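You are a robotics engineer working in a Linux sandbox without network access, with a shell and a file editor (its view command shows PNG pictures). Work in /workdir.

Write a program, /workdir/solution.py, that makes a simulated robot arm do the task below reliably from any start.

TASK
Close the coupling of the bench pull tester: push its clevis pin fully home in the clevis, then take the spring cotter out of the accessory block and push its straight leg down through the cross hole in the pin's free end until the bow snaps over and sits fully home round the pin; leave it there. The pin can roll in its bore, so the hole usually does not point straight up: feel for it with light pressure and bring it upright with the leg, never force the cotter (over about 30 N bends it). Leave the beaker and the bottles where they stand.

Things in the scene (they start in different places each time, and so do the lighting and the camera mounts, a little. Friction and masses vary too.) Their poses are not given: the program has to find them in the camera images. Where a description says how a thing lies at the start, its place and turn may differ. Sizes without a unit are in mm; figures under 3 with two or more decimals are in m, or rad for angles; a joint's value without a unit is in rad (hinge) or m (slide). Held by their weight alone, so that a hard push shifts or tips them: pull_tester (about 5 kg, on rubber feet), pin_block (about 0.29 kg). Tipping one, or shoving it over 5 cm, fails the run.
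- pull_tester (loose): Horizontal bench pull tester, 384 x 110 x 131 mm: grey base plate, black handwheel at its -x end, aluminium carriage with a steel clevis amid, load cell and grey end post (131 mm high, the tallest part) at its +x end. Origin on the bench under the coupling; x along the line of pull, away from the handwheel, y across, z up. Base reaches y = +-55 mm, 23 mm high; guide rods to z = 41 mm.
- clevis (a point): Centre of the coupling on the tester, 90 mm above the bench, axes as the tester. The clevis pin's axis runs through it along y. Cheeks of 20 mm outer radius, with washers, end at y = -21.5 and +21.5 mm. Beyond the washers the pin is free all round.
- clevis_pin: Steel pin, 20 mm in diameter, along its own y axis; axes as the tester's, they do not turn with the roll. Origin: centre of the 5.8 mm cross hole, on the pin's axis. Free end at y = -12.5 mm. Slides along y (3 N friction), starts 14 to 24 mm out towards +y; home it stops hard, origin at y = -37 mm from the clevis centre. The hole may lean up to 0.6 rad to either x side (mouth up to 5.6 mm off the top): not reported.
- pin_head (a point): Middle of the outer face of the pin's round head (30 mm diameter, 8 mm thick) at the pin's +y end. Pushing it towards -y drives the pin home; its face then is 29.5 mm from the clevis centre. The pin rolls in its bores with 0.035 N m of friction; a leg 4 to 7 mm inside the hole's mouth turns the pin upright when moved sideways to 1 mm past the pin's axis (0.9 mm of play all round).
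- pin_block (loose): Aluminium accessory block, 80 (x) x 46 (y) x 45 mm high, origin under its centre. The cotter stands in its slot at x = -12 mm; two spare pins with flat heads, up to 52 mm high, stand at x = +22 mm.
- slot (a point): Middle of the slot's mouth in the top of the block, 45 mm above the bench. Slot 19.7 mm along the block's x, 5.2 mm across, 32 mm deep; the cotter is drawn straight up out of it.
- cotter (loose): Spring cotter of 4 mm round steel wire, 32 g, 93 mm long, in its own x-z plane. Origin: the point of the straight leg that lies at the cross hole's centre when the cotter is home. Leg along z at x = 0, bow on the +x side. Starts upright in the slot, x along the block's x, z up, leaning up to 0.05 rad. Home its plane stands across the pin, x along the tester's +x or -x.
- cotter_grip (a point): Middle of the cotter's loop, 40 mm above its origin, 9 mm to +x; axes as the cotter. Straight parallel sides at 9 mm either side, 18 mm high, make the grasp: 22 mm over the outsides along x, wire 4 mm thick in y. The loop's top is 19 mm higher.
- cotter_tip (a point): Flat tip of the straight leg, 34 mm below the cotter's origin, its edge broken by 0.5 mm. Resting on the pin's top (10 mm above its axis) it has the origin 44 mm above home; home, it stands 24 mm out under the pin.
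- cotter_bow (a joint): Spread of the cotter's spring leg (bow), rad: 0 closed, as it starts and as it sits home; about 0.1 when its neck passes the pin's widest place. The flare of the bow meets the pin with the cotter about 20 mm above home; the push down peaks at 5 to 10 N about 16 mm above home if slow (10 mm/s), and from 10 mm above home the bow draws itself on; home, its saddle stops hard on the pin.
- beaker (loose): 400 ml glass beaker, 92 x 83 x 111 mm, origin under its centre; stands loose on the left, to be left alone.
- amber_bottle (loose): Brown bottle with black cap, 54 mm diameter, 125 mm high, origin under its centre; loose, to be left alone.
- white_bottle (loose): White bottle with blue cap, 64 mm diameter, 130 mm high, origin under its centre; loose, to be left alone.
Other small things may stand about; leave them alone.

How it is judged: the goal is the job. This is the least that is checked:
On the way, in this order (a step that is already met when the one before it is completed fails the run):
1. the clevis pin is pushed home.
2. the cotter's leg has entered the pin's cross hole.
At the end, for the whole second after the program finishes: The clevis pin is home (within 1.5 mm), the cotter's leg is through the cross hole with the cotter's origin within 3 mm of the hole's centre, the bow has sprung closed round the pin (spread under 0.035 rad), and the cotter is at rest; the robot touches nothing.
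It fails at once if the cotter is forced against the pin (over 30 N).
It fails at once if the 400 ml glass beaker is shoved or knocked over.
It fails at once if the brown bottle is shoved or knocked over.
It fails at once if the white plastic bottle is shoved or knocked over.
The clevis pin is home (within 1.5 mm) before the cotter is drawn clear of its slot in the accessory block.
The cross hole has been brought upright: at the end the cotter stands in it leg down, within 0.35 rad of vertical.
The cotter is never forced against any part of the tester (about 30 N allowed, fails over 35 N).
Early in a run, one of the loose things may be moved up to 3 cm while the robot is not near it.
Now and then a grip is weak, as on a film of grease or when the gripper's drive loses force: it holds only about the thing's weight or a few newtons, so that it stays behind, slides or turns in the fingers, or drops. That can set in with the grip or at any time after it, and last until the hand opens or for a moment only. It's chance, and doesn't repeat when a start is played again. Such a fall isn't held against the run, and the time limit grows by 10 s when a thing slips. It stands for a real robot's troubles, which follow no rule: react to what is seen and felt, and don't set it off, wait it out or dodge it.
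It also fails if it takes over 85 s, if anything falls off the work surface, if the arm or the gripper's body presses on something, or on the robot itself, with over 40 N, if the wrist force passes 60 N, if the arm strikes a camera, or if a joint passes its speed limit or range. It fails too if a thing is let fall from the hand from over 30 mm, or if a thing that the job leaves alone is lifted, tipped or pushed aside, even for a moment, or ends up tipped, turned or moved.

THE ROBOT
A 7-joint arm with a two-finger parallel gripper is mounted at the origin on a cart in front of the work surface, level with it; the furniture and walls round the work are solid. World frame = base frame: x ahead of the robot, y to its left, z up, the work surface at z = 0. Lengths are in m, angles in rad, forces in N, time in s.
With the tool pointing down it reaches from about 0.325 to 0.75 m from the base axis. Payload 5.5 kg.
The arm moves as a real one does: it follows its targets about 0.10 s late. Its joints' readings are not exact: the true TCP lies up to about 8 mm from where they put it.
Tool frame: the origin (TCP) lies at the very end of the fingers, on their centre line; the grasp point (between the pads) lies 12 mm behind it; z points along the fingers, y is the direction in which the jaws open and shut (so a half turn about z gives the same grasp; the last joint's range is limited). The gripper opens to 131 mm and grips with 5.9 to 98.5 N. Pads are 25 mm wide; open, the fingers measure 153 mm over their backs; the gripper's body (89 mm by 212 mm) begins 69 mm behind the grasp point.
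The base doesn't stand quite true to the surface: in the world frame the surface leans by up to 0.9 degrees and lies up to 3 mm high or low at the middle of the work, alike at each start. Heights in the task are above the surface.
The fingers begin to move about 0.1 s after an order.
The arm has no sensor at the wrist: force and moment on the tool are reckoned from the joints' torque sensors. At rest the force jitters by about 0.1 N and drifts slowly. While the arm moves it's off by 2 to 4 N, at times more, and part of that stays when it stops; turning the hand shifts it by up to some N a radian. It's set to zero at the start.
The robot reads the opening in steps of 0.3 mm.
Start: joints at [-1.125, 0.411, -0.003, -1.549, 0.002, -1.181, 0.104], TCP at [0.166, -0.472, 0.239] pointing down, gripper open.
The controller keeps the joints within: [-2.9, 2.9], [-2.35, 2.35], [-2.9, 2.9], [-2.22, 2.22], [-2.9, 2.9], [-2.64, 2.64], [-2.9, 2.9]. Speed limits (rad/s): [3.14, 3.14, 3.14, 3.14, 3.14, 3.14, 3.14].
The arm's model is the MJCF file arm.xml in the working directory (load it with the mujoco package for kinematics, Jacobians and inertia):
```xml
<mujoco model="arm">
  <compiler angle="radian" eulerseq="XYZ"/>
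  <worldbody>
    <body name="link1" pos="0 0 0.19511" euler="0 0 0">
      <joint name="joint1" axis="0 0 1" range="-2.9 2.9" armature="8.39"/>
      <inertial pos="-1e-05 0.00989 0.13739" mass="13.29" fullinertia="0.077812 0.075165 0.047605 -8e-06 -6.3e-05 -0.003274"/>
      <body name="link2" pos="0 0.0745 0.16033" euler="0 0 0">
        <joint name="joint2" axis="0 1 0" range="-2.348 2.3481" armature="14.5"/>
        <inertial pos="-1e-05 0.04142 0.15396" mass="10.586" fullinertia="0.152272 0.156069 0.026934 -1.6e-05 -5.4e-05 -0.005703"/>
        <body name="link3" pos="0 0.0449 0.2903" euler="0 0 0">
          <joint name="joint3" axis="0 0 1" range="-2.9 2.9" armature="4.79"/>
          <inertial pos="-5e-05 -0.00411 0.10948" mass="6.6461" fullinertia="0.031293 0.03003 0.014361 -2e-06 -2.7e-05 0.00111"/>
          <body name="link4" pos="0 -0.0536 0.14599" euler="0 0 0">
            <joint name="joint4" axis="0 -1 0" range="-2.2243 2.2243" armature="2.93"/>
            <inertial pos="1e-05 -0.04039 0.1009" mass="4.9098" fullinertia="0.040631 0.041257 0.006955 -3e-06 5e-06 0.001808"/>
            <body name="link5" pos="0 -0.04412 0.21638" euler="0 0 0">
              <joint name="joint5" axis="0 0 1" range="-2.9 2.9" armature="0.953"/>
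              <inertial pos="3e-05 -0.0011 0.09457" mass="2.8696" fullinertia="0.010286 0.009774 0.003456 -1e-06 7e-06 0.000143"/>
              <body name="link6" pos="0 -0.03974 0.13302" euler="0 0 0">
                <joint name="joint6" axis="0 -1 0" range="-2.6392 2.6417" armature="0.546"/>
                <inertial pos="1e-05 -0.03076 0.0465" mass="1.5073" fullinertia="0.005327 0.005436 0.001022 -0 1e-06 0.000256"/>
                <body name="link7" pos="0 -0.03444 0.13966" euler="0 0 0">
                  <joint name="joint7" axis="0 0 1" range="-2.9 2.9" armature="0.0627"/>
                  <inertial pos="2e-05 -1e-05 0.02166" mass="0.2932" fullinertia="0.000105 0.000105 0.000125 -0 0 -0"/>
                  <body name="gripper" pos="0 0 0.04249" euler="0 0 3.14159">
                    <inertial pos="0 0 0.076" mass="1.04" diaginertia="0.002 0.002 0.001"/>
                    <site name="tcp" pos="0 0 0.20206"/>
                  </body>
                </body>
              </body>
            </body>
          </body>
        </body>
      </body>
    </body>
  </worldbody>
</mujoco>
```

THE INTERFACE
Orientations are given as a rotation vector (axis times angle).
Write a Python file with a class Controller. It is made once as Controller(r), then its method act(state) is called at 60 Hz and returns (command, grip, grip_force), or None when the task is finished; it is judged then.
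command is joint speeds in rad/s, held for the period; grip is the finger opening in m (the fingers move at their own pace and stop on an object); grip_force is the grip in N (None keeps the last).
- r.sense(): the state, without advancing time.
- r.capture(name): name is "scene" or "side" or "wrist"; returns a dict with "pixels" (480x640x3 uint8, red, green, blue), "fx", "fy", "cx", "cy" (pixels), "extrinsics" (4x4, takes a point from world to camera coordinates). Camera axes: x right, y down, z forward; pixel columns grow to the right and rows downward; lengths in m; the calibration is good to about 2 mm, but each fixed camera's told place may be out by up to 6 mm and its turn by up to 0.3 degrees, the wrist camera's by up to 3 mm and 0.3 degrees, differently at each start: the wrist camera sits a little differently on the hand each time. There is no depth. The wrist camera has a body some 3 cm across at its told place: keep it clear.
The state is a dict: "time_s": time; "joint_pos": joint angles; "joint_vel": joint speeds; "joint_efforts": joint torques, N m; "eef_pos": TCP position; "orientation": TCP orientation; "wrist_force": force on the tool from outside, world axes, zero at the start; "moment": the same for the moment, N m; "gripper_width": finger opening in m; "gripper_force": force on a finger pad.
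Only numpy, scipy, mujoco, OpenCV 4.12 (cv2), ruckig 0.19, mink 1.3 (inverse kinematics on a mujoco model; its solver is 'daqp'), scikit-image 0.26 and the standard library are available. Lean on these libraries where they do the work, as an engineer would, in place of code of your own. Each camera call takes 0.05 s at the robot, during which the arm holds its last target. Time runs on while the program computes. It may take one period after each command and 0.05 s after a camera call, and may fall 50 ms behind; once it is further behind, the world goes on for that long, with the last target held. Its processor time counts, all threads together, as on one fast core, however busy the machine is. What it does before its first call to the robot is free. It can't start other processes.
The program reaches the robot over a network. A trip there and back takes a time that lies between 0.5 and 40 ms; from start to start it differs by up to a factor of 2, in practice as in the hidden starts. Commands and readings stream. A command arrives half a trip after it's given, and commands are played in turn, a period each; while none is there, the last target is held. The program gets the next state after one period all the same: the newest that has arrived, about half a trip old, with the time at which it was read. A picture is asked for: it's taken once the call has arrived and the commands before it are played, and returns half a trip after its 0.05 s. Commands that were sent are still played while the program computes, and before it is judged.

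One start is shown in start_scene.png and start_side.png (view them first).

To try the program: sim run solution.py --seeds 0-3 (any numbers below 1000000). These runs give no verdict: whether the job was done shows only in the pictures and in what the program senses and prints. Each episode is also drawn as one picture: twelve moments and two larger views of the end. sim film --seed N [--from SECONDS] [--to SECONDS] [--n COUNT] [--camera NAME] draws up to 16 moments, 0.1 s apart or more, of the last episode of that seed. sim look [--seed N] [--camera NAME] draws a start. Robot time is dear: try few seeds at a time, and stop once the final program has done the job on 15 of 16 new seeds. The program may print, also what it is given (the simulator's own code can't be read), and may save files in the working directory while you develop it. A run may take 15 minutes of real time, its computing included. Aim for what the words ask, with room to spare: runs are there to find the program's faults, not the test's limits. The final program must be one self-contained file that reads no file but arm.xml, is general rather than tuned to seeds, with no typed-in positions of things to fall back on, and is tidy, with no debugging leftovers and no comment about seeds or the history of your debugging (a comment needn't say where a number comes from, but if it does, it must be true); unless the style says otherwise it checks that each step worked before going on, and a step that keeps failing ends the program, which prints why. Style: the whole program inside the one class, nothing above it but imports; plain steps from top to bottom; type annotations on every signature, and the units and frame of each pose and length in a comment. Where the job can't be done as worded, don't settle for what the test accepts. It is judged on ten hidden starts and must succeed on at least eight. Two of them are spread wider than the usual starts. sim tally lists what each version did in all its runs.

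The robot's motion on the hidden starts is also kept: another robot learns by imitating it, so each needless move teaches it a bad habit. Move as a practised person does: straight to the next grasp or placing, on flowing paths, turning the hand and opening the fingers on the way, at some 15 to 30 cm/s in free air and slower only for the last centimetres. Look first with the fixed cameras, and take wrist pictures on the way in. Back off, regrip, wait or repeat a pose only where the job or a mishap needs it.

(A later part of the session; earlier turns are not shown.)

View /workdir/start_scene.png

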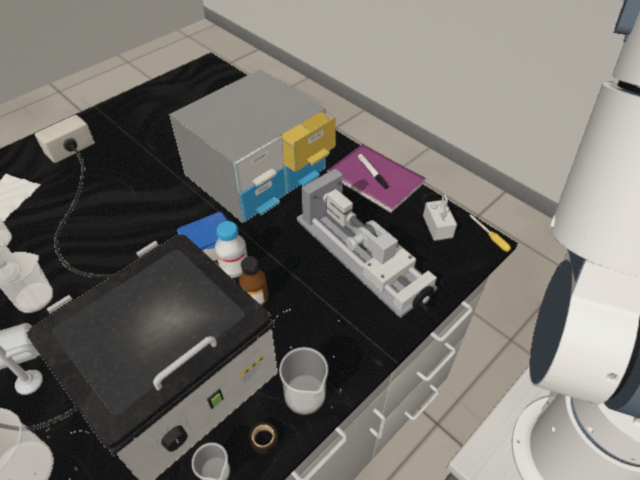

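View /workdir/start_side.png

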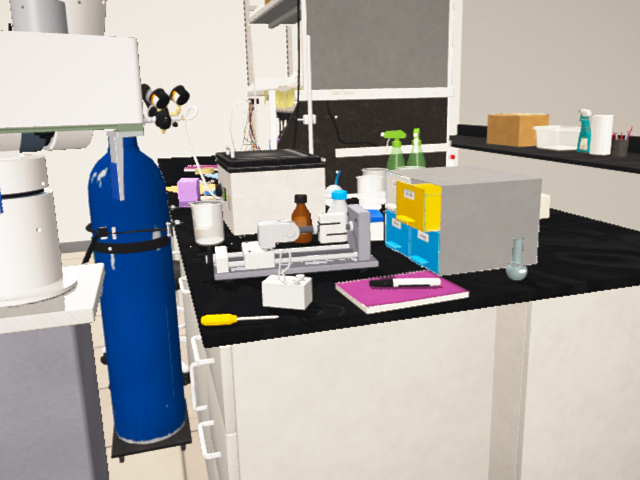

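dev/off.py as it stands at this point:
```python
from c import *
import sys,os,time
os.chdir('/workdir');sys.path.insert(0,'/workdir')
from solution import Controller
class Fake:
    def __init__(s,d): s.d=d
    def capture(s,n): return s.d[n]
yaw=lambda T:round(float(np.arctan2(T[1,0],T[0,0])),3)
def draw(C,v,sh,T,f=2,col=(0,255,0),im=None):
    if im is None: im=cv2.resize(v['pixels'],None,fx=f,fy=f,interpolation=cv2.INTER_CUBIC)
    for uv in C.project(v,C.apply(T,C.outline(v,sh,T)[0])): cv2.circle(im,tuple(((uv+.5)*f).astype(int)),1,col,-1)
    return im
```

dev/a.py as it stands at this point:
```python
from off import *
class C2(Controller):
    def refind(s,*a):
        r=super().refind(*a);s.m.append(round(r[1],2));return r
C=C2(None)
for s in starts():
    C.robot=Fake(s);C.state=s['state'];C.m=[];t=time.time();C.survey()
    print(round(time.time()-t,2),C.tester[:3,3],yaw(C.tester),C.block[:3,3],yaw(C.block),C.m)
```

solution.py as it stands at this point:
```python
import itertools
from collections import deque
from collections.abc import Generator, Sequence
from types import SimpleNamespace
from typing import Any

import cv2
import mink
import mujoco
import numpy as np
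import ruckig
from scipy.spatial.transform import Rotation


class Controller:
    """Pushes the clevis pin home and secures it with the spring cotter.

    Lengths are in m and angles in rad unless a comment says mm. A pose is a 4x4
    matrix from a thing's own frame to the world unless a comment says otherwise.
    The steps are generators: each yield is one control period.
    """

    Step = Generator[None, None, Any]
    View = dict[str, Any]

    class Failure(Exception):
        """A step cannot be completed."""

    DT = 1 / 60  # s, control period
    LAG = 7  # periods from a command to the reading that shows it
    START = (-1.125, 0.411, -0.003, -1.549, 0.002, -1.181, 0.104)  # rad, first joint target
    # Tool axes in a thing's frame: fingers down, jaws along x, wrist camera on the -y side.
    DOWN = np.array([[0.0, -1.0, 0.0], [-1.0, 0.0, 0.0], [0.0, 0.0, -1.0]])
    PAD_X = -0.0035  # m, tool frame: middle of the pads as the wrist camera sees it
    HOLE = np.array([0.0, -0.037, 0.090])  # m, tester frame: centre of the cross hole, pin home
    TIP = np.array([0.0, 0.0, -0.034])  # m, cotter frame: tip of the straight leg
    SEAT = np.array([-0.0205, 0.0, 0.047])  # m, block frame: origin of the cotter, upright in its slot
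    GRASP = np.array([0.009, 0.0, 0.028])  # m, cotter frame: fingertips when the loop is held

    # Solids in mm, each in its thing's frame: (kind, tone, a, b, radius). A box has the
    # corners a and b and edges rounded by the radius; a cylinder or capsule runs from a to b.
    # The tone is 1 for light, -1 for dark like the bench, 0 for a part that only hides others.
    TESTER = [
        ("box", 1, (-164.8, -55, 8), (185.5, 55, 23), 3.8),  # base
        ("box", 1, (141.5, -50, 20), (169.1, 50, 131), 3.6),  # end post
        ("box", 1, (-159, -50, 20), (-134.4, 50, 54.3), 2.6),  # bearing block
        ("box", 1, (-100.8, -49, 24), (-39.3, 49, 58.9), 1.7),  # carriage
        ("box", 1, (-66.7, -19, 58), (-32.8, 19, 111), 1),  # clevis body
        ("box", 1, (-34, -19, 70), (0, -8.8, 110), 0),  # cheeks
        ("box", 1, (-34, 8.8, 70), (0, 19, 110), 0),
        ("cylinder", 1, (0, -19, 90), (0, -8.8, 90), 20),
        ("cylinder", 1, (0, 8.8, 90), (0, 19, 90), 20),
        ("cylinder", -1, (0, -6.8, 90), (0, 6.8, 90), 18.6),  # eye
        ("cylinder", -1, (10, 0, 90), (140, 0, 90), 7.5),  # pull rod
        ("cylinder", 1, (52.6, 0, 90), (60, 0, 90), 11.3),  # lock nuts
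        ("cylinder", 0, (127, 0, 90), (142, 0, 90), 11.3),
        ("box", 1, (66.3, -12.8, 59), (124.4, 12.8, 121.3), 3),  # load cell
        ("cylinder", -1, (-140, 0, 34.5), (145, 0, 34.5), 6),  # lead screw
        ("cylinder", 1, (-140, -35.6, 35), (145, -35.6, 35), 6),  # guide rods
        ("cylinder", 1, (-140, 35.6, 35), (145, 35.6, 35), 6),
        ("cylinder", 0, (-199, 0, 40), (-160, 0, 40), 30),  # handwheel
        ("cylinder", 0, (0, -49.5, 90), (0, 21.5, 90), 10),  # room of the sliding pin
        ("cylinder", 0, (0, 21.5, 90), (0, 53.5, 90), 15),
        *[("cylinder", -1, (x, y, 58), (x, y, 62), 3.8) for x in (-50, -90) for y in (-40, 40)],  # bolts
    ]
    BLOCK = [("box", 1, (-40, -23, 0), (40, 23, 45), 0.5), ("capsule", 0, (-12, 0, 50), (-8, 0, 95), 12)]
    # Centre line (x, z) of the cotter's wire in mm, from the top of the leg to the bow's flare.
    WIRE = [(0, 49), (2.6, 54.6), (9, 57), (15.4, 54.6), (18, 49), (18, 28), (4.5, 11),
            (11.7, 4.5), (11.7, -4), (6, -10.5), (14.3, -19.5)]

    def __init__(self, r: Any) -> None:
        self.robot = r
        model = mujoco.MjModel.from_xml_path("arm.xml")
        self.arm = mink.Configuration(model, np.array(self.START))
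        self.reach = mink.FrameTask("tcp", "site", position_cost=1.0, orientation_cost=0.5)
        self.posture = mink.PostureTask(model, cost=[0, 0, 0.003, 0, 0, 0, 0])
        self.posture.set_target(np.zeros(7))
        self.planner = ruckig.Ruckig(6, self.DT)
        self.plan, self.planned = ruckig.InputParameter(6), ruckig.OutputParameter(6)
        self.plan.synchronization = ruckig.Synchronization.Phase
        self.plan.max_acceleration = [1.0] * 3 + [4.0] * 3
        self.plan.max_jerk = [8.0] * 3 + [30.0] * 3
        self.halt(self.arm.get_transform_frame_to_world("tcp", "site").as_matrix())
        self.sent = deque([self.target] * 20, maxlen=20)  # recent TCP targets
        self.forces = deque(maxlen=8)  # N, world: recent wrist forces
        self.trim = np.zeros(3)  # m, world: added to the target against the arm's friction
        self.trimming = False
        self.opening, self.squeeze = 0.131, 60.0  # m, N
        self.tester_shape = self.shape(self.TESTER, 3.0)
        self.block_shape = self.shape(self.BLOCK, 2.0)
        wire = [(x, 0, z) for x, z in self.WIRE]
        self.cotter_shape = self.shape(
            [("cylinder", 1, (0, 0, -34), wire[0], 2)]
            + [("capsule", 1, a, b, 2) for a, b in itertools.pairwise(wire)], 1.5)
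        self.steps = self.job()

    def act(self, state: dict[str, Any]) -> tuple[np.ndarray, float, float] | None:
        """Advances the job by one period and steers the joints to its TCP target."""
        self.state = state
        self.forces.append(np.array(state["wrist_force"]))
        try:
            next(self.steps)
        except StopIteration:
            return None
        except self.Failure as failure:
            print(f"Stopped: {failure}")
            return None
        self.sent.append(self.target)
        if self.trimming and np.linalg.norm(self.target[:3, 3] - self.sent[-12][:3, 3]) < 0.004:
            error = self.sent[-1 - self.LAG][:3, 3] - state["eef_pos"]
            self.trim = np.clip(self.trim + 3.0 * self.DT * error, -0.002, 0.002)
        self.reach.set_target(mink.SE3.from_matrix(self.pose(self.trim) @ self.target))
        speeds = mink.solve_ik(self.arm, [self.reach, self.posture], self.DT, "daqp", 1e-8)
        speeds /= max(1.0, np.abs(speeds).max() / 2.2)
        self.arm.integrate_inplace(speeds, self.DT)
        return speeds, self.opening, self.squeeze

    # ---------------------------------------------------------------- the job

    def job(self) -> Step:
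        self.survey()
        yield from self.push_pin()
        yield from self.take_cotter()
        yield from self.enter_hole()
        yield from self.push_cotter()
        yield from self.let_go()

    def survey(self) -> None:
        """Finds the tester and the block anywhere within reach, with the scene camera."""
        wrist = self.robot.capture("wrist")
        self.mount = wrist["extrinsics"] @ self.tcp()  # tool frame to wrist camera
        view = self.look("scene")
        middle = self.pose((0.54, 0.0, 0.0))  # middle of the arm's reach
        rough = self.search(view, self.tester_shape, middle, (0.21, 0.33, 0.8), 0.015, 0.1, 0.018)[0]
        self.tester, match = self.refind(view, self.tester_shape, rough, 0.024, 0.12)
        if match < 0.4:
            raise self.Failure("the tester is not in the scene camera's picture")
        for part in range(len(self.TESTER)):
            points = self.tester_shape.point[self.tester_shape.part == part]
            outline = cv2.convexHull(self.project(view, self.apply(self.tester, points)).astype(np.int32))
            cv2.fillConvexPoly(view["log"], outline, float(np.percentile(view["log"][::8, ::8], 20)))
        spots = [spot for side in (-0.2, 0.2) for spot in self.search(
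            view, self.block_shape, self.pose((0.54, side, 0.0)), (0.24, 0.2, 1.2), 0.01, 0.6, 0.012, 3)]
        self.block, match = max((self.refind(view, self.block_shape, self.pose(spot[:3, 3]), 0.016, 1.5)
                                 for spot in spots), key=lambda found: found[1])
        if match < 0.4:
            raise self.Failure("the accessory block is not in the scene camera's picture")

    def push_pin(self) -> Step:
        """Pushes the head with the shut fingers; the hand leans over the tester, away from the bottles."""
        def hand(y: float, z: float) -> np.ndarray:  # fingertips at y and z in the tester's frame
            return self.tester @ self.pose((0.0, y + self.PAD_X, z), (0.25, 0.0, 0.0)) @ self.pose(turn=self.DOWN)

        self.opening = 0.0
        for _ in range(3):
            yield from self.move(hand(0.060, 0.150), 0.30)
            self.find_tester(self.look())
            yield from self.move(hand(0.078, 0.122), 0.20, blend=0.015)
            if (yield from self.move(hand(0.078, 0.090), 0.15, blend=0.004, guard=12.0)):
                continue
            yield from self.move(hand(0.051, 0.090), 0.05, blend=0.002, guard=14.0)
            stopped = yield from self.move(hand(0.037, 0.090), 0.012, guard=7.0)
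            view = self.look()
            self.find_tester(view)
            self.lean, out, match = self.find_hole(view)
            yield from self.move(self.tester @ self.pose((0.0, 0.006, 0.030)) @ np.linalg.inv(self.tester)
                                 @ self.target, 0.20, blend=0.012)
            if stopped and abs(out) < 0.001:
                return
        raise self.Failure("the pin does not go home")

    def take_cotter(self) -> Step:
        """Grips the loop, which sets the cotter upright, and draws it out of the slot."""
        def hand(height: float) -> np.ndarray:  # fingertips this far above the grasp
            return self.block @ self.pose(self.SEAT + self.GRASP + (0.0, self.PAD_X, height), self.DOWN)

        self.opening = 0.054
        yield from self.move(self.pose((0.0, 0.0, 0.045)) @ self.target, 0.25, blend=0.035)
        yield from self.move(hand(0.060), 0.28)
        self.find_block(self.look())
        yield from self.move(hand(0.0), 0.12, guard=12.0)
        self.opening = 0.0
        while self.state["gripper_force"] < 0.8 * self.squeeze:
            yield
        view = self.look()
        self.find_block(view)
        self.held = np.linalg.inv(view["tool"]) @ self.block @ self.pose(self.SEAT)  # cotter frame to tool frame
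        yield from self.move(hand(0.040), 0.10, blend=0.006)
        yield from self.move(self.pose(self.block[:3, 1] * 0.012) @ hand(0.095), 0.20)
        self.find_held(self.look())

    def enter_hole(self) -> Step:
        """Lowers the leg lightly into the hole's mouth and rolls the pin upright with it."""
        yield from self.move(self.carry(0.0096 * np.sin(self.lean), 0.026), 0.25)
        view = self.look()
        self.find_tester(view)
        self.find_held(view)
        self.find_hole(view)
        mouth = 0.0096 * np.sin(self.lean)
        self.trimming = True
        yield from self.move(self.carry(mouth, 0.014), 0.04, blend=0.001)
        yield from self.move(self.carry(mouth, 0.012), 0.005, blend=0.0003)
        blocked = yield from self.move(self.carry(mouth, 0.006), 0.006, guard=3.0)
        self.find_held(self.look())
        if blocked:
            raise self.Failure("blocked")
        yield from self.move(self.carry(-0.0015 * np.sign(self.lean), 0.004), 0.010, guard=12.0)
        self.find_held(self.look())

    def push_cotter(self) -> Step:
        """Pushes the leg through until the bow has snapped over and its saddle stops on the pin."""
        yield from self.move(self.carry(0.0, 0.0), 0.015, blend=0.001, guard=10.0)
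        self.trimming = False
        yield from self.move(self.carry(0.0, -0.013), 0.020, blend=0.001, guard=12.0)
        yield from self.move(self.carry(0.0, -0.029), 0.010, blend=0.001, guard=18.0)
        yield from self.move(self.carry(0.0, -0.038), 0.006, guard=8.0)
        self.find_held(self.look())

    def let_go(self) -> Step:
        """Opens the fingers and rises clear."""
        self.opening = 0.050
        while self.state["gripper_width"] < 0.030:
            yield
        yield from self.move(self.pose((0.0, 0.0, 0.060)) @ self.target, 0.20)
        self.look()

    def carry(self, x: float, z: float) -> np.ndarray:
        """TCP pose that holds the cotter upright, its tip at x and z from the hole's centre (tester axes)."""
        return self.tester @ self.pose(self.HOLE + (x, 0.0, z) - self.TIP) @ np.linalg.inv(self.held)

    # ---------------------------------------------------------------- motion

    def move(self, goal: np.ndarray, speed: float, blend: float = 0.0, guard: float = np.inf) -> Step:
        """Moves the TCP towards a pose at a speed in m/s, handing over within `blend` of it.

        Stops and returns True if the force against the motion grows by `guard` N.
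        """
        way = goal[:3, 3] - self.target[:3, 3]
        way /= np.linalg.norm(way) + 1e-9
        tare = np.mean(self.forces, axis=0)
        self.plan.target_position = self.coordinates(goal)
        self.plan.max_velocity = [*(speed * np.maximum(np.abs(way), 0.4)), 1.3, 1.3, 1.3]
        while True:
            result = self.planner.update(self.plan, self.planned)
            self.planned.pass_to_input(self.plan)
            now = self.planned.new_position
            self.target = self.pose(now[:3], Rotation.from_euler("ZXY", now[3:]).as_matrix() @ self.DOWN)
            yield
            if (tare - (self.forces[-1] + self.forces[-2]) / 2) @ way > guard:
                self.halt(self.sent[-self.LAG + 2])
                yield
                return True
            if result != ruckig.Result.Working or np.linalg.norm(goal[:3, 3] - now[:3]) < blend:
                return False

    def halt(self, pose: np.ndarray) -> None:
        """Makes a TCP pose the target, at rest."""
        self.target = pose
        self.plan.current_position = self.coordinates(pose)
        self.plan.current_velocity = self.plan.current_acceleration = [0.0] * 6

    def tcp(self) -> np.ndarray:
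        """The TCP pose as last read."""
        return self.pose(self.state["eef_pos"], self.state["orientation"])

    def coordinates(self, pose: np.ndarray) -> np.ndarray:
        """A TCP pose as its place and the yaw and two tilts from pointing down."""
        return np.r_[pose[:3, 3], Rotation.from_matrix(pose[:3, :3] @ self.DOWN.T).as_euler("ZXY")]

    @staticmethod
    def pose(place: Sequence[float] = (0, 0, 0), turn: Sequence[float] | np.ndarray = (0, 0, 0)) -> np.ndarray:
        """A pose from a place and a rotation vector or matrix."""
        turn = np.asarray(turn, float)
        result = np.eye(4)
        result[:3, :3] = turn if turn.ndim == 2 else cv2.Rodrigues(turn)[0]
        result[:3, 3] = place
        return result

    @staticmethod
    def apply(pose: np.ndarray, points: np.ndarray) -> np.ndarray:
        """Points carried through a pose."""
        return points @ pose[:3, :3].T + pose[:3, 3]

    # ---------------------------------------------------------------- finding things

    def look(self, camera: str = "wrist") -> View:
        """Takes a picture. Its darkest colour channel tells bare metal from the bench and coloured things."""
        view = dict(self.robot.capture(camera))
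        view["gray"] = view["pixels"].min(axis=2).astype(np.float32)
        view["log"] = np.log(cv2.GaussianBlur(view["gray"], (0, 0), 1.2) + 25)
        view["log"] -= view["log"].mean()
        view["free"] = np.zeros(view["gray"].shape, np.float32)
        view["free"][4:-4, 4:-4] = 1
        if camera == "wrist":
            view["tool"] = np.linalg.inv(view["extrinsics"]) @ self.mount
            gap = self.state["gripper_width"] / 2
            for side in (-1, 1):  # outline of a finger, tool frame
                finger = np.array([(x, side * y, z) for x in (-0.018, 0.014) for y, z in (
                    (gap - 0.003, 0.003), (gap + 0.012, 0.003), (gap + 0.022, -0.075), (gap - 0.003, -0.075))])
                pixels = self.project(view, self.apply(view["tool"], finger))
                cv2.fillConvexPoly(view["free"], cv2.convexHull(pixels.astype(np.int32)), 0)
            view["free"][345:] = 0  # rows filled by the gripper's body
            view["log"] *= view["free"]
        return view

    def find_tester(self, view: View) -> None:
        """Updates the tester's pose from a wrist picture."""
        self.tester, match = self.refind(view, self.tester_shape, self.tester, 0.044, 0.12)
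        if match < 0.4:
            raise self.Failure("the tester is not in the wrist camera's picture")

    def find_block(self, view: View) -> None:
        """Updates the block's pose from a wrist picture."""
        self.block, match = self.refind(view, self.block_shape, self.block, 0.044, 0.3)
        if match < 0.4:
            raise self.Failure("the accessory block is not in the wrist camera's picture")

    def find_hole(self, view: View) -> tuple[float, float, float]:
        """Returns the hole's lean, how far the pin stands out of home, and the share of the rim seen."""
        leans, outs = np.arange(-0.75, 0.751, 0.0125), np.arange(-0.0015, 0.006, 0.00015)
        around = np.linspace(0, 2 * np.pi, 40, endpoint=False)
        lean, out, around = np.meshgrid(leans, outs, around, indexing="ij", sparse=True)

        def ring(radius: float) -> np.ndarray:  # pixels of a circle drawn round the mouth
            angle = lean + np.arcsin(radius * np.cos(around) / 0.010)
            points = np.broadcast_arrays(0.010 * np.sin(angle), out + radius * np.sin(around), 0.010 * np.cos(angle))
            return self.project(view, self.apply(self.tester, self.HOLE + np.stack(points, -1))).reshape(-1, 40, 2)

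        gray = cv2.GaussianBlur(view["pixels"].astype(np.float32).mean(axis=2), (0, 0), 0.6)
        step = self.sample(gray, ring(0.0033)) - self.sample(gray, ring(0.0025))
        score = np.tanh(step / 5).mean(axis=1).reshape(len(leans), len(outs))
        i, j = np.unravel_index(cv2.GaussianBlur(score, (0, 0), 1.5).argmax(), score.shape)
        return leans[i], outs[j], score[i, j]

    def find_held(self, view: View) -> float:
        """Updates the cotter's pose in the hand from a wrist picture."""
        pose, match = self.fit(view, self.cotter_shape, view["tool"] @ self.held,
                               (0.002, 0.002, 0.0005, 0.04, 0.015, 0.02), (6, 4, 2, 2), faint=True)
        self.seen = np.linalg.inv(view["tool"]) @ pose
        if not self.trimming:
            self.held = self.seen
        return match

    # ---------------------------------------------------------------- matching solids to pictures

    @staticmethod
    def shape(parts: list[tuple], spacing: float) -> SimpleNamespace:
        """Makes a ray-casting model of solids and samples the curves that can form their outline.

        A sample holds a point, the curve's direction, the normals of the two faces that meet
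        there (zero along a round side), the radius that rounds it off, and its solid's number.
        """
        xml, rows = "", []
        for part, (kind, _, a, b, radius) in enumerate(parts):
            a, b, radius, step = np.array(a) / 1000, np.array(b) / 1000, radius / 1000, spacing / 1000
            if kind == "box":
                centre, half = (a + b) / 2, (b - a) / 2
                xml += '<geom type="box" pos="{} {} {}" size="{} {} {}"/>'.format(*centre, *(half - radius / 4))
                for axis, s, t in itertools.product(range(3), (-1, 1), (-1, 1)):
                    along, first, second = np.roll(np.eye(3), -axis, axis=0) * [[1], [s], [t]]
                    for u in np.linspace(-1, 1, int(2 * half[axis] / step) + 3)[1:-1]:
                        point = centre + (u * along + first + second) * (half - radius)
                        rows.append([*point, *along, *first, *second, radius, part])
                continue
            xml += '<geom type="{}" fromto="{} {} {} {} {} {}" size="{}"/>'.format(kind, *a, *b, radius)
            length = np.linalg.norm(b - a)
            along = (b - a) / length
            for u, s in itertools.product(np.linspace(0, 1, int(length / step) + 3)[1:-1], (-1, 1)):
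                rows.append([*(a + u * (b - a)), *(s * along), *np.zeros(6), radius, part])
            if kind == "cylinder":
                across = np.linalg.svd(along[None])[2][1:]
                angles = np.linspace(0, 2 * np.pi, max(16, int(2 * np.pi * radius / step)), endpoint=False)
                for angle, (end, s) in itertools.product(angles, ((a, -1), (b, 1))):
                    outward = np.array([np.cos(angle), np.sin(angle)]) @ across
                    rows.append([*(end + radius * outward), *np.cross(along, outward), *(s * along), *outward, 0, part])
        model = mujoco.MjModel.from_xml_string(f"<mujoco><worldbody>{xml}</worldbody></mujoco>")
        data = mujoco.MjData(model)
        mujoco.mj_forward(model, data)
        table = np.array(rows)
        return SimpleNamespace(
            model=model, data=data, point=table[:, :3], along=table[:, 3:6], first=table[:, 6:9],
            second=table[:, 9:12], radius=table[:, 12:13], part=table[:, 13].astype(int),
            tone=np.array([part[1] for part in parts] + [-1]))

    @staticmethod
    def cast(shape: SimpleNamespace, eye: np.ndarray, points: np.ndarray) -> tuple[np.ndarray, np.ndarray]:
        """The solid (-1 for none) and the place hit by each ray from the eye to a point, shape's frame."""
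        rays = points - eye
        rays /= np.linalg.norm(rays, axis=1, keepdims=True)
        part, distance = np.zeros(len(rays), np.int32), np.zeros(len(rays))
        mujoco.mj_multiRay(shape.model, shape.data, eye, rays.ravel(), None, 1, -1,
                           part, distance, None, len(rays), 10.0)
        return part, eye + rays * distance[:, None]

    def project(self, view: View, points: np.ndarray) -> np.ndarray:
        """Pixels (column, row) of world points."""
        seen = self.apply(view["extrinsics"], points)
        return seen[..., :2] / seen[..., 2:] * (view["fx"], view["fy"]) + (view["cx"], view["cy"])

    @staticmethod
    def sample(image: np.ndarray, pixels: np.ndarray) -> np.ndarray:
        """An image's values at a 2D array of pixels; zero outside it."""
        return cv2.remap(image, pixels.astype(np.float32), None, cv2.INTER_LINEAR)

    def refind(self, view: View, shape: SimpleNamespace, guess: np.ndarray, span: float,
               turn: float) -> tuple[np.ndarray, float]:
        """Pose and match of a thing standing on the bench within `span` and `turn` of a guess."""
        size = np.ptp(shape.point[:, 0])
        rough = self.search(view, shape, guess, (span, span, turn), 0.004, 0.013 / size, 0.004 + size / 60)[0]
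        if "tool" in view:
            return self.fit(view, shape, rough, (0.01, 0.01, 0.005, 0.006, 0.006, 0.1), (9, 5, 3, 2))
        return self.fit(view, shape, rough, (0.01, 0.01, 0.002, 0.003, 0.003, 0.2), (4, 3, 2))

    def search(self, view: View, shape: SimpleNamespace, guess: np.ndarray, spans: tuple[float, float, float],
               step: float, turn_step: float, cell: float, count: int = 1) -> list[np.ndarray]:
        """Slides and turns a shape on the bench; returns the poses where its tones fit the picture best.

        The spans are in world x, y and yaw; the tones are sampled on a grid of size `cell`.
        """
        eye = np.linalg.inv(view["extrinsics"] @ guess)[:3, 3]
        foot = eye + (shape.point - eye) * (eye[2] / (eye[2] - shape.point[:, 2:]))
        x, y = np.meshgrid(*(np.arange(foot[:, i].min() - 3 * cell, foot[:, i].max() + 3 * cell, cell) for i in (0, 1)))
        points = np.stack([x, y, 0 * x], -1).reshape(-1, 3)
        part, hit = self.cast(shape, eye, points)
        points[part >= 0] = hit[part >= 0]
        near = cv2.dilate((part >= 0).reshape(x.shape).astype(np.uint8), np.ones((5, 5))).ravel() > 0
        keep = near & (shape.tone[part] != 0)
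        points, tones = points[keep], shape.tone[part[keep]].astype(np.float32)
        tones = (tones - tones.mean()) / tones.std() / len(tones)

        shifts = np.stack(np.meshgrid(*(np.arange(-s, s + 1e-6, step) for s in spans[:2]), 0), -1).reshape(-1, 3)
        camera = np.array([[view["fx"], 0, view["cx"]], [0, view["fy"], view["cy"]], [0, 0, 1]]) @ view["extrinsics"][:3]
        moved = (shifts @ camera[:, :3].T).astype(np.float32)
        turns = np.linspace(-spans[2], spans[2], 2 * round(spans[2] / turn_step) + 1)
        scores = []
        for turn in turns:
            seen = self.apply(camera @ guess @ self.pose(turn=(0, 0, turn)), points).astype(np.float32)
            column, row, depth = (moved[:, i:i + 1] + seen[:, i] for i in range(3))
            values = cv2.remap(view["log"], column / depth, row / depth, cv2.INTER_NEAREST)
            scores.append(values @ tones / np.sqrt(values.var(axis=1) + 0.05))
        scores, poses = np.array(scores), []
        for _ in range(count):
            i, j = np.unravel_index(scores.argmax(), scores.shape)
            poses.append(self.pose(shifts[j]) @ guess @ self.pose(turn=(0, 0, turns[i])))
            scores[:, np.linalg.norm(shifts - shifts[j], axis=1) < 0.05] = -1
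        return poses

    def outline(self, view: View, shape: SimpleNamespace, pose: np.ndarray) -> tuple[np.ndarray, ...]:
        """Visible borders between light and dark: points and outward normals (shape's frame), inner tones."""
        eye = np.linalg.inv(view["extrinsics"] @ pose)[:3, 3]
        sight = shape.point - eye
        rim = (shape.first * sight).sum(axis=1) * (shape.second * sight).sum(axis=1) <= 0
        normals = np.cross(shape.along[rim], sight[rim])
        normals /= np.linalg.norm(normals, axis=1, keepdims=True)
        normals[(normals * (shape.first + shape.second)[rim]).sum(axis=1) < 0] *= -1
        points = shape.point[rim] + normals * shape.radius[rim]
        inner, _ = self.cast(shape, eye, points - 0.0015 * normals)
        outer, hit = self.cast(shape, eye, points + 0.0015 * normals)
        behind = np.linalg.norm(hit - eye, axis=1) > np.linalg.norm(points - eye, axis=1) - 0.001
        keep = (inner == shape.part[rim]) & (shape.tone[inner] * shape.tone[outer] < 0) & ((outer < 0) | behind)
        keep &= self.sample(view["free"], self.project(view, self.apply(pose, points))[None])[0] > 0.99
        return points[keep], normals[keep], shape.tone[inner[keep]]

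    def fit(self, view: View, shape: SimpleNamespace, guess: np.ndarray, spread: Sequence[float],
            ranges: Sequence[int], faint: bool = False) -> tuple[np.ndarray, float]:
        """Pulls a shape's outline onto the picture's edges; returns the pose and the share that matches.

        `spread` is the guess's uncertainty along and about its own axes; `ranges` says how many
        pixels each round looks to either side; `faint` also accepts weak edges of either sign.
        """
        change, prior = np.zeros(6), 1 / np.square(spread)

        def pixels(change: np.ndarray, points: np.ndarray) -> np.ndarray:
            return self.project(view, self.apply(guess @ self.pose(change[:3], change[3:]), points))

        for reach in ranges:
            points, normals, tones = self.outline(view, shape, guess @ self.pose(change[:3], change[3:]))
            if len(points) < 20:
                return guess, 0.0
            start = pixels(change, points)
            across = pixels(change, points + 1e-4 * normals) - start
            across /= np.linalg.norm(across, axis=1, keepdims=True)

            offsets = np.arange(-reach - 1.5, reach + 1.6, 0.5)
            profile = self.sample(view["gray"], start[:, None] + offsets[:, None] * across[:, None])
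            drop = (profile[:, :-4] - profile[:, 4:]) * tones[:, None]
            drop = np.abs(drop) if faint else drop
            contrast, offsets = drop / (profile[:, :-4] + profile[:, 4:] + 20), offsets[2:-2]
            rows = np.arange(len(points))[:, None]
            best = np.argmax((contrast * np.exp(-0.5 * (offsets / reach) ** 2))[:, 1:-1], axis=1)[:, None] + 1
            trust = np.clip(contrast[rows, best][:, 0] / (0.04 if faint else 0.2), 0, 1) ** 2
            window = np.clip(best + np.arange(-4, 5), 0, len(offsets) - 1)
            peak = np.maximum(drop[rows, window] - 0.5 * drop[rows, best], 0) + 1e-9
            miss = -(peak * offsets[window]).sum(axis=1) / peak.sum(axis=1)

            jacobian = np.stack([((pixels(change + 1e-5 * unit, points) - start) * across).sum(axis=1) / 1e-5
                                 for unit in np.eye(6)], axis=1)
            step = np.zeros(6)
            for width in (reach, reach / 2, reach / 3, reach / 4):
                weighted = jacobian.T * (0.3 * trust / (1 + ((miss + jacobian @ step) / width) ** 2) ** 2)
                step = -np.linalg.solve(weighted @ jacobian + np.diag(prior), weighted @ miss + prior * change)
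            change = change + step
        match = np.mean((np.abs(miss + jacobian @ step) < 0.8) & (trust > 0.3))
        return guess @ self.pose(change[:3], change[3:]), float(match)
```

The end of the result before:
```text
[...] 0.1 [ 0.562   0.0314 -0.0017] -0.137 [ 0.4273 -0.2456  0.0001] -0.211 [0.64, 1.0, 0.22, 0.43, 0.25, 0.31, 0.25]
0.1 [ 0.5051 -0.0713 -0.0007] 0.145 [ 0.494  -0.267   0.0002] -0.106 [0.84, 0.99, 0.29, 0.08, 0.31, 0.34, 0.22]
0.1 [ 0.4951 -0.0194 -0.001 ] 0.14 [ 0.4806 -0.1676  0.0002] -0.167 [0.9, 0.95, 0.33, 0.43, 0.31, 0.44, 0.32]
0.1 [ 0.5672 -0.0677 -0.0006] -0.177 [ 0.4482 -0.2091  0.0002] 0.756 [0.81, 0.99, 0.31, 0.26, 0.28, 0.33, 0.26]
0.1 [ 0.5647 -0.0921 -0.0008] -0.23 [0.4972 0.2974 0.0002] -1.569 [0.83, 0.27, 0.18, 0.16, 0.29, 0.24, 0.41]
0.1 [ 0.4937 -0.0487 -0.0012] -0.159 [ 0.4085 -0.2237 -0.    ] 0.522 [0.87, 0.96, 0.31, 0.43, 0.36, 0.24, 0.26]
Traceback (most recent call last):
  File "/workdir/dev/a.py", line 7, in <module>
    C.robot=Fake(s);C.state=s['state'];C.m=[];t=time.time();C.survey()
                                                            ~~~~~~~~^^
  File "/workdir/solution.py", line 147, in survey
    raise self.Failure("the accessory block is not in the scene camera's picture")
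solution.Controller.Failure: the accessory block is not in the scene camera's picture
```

```bash
cd /workdir; python - <<'E'
s=open('solution.py').read()
a=s.index("    def search(self");b=s.index("    def outline(self")
s=s[:a]+'''    def search(self, views: list[View], shape: SimpleNamespace, guess: np.ndarray, spans: tuple[float, float, float],
               step: float, turn_step: float, cell: float, count: int = 1) -> list[np.ndarray]:
        """Slides and turns a shape on the bench; returns the poses where its tones fit the pictures best.

        The spans are in world x, y and yaw; the tones are sampled `cell` apart.
        """
        shifts = np.stack(np.meshgrid(*(np.arange(-s, s + 1e-6, step) for s in spans[:2]), 0), -1).reshape(-1, 3)
        turns = np.linspace(-spans[2], spans[2], 2 * round(spans[2] / turn_step) + 1)
        scores = np.zeros((len(turns), len(shifts)))
        for view in views:
            camera = [[view["fx"], 0, view["cx"]], [0, view["fy"], view["cy"]], [0, 0, 1]] @ view["extrinsics"][:3]
            moved = (shifts @ camera[:, :3].T).astype(np.float32)
            for i, turn in enumerate(turns):
                pose = guess @ self.pose(turn=(0, 0, turn))
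                if i == 0 or turn - drawn > 0.2:
                    drawn = turn + 0.2
                    points, tones = self.tones(view, shape, guess @ self.pose(turn=(0, 0, min(drawn, spans[2]))), cell)
                seen = self.apply(camera @ pose, points).astype(np.float32)
                column, row, depth = (moved[:, k:k + 1] + seen[:, k] for k in range(3))
                values = cv2.remap(view["log"], column / depth, row / depth, cv2.INTER_NEAREST)
                scores[i] += values @ tones / np.sqrt(values.var(axis=1) + 0.05)
        poses = []
        for _ in range(count):
            i, j = np.unravel_index(scores.argmax(), scores.shape)
            poses.append(self.pose(shifts[j]) @ guess @ self.pose(turn=(0, 0, turns[i])))
            scores[:, np.linalg.norm(shifts - shifts[j], axis=1) < 0.05] = -np.inf
        return poses

    def tones(self, view: View, shape: SimpleNamespace, pose: np.ndarray, cell: float) -> tuple[np.ndarray, np.ndarray]:
        """Points (shape's frame) seen on a shape and in a band round it, with their normalised tones."""
        frame = np.linalg.inv(view["extrinsics"] @ pose)  # camera frame to the shape's frame
        seen = self.apply(view["extrinsics"] @ pose, shape.point)
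        depth = seen[:, 2].mean()
        flat = seen[:, :2] / seen[:, 2:] * depth
        x, y = np.meshgrid(*(np.arange(c.min() - 3 * cell, c.max() + 3 * cell, cell) for c in flat.T))
        points = self.apply(frame, np.stack([x, y, np.full_like(x, depth)], -1).reshape(-1, 3))
        part, hit = self.cast(shape, frame[:3, 3], points)
        on = part >= 0
        _, nearest = distance_transform_edt(~on.reshape(x.shape), return_indices=True)
        nearest = np.ravel_multi_index(nearest, x.shape).ravel()
        keep = (np.linalg.norm(points - points[nearest], axis=1) < 2.5 * cell) & (shape.tone[part] != 0)
        tones = shape.tone[part[keep]].astype(np.float32)
        return (points + (hit - points)[nearest])[keep], (tones - tones.mean()) / tones.std() / len(tones)

'''+s[b:]
# simpler: one drawing per turn
s=s.replace('''                if i == 0 or turn - drawn > 0.2:
                    drawn = turn + 0.2
                    points, tones = self.tones(view, shape, guess @ self.pose(turn=(0, 0, min(drawn, spans[2]))), cell)
''','''                points, tones = self.tones(view, shape, pose, cell)
''')
s=s.replace('''        on = part >= 0
        _, nearest = distance_transform_edt(~on.reshape(x.shape), return_indices=True)
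        nearest = np.ravel_multi_index(nearest, x.shape).ravel()
        keep = (np.linalg.norm(points - points[nearest], axis=1) < 2.5 * cell) & (shape.tone[part] != 0)
        tones = shape.tone[part[keep]].astype(np.float32)
        return (points + (hit - points)[nearest])[keep], (tones''','''        points[part >= 0] = hit[part >= 0]
        near = cv2.dilate((part >= 0).reshape(x.shape).astype(np.uint8), np.ones((5, 5))).ravel() > 0
        keep = near & (shape.tone[part] != 0)
        tones = shape.tone[part[keep]].astype(np.float32)
        return points[keep], (tones''')
s=s.replace("rough = self.search(view, shape, guess,","rough = self.search([view], shape, guess,")
a=s.index('        view = self.look("scene")');b=s.index("    def push_pin")
s=s[:a]+'''        scene, side = self.look("scene"), self.look("side")
        middle = self.pose((0.54, 0.0, 0.0))  # middle of the arm's reach
        rough = self.search([scene], self.tester_shape, middle, (0.21, 0.33, 0.8), 0.015, 0.1, 0.016)[0]
        self.tester, match = self.refind(scene, self.tester_shape, rough, 0.024, 0.12)
        if match < 0.4:
            raise self.Failure("the tester is not in the scene camera's picture")

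        bench = float(np.percentile(scene["log"][::8, ::8], 20))
        for part in range(len(self.TESTER)):  # paint the tester out
            points = self.apply(self.tester, self.tester_shape.point[self.tester_shape.part == part])
            cv2.fillConvexPoly(scene["log"], cv2.convexHull(self.project(scene, points).astype(np.int32)), bench)
        candidates = []
        for y in (-0.2, 0.2):
            for spot in self.search([scene, side], self.block_shape, self.pose((0.54, y, 0.0)),
                                    (0.24, 0.2, 1.2), 0.01, 0.6, 0.010, 3):
                pose, match = self.refind(scene, self.block_shape, self.pose(spot[:3, 3]), 0.02, 1.5)
                candidates.append((match + self.refind(side, self.block_shape, pose, 0.032, 0.0)[1], pose))
        match, self.block = max(candidates, key=lambda candidate: candidate[0])
        if match < 0.8:
            raise self.Failure("the accessory block is not in the fixed cameras' pictures")

'''+s[b:]
open('solution.py','w').write(s)
E
cd dev; cat > a.py <<'E'
from off import *
class C2(Controller):
    def refind(s,*a):
        r=super().refind(*a);s.m.append(round(r[1],2));s.v.append(a[0]);return r
C=C2(None);o=[]
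for s in starts():
    C.robot=Fake(s);C.state=s['state'];C.m=[];C.v=[];t=time.time()
    try:C.survey()
    except C.Failure as e: print(e)
    print(round(time.time()-t,2),C.tester[:3,3],yaw(C.tester),C.block[:3,3],yaw(C.block),C.m)
    v=C.v[0];u=C.project(v,C.block[:3,3]).astype(int)*3;o.append(draw(C,v,C.block_shape,C.block,3)[u[1]-150:u[1]+90,u[0]-120:u[0]+120])
save('a.png',grid(o,8))
E
OMP_NUM_THREADS=1 OPENBLAS_NUM_THREADS=1 python a.py
```

View /workdir/pics/a.png

```text
0.18 [ 0.5042 -0.0083 -0.002 ] -0.241 [ 0.5574 -0.15    0.0003] 0.533 [0.85, 0.99, 0.77, 0.27, 0.4, 0.09, 0.17, 0.27, 0.35, 0.35, 0.51, 0.4, 0.34]
0.16 [ 0.5429 -0.0678 -0.0017] 0.224 [ 0.5188 -0.2028  0.0001] -0.226 [0.87, 0.84, 0.79, 0.26, 0.34, 0.26, 0.29, 0.35, 0.45, 0.39, 0.35, 0.25, 0.35]
0.16 [ 0.5012 -0.0666 -0.0008] -0.059 [ 0.4273 -0.2023  0.0001] -0.353 [0.87, 0.95, 0.85, 0.26, 0.33, 0.1, 0.43, 0.25, 0.43, 0.33, 0.41, 0.34, 0.33]
0.18 [ 0.5358 -0.0131 -0.0019] -0.204 [ 0.5216 -0.247   0.0002] 0.202 [0.88, 0.99, 0.79, 0.15, 0.28, 0.26, 0.34, 0.3, 0.26, 0.45, 0.53, 0.41, 0.41]
0.17 [ 0.5465 -0.0567 -0.0012] -0.2 [ 0.4941 -0.2118  0.0002] 0.002 [0.74, 0.96, 0.91, 0.29, 0.43, 0.26, 0.35, 0.25, 0.35, 0.36, 0.34, 0.0, 0.18]
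0.18 [ 0.5026 -0.0267 -0.0008] -0.1 [ 0.4635 -0.2961  0.0002] 0.51 [0.83, 0.89, 0.7, 0.47, 0.11, 0.14, 0.43, 0.42, 0.6, 0.3, 0.22, 0.0, 0.31]
0.17 [ 0.5815  0.0206 -0.0005] -0.056 [ 0.4135 -0.2507  0.0003] -0.151 [0.86, 0.95, 0.84, 0.42, 0.22, 0.31, 0.89, 0.23, 0.36, 0.42, 0.34, 0.0, 0.28]
0.17 [ 0.5621  0.0312 -0.0019] -0.137 [ 0.4272 -0.2454  0.0003] -0.217 [0.65, 1.0, 0.84, 0.26, 0.32, 0.26, 0.3, 0.25, 0.35, 0.29, 0.36, 0.36, 0.36]
0.18 [ 0.5051 -0.0713 -0.0007] 0.145 [ 0.494  -0.2669  0.0003] -0.116 [0.84, 0.99, 0.94, 0.26, 0.35, 0.1, 0.43, 0.36, 0.45, 0.4, 0.55, 0.27, 0.06]
0.18 [ 0.4951 -0.0194 -0.001 ] 0.14 [ 0.4806 -0.1676  0.0001] -0.166 [0.9, 0.95, 0.77, 0.29, 0.32, 0.12, 0.22, 0.36, 0.35, 0.45, 0.48, 0.29, 0.36]
0.18 [ 0.5672 -0.0677 -0.0006] -0.177 [ 0.4482 -0.2091  0.0002] 0.756 [0.81, 0.99, 0.88, 0.27, 0.43, 0.26, 0.28, 0.33, 0.5, 0.37, 0.36, 0.22, 0.37]
0.17 [ 0.5647 -0.0921 -0.0008] -0.23 [ 0.5246 -0.3061  0.0002] -0.096 [0.83, 0.82, 0.91, 0.37, 0.55, 0.27, 0.4, 0.31, 0.48, 0.43, 0.41, 0.32, 0.25]
0.19 [ 0.4937 -0.0487 -0.0011] -0.159 [ 0.4084 -0.2234  0.0002] 0.532 [0.87, 0.93, 0.92, 0.36, 0.25, 0.17, 0.43, 0.28, 0.46, 0.3, 0.35, 0.38, 0.31]
0.19 [ 0.5811 -0.0864 -0.0002] -0.117 [ 0.4694 -0.2983  0.0002] 0.505 [0.87, 0.87, 0.79, 0.42, 0.6, 0.27, 0.36, 0.29, 0.47, 0.25, 0.4, 0.29, 0.36]
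0.19 [ 0.5356  0.0373 -0.0009] 0.182 [ 0.5442 -0.1346  0.0003] 0.503 [0.92, 1.0, 0.93, 0.26, 0.38, 0.12, 0.43, 0.26, 0.38, 0.33, 0.44, 0.3, 0.31]
0.17 [ 0.5405  0.1033 -0.0017] -0.229 [ 0.4641 -0.2607  0.0002] 0.706 [0.8, 0.98, 0.94, 0.26, 0.34, 0.11, 0.22, 0.46, 0.54, 0.25, 0.22, 0.39, 0.3]
```

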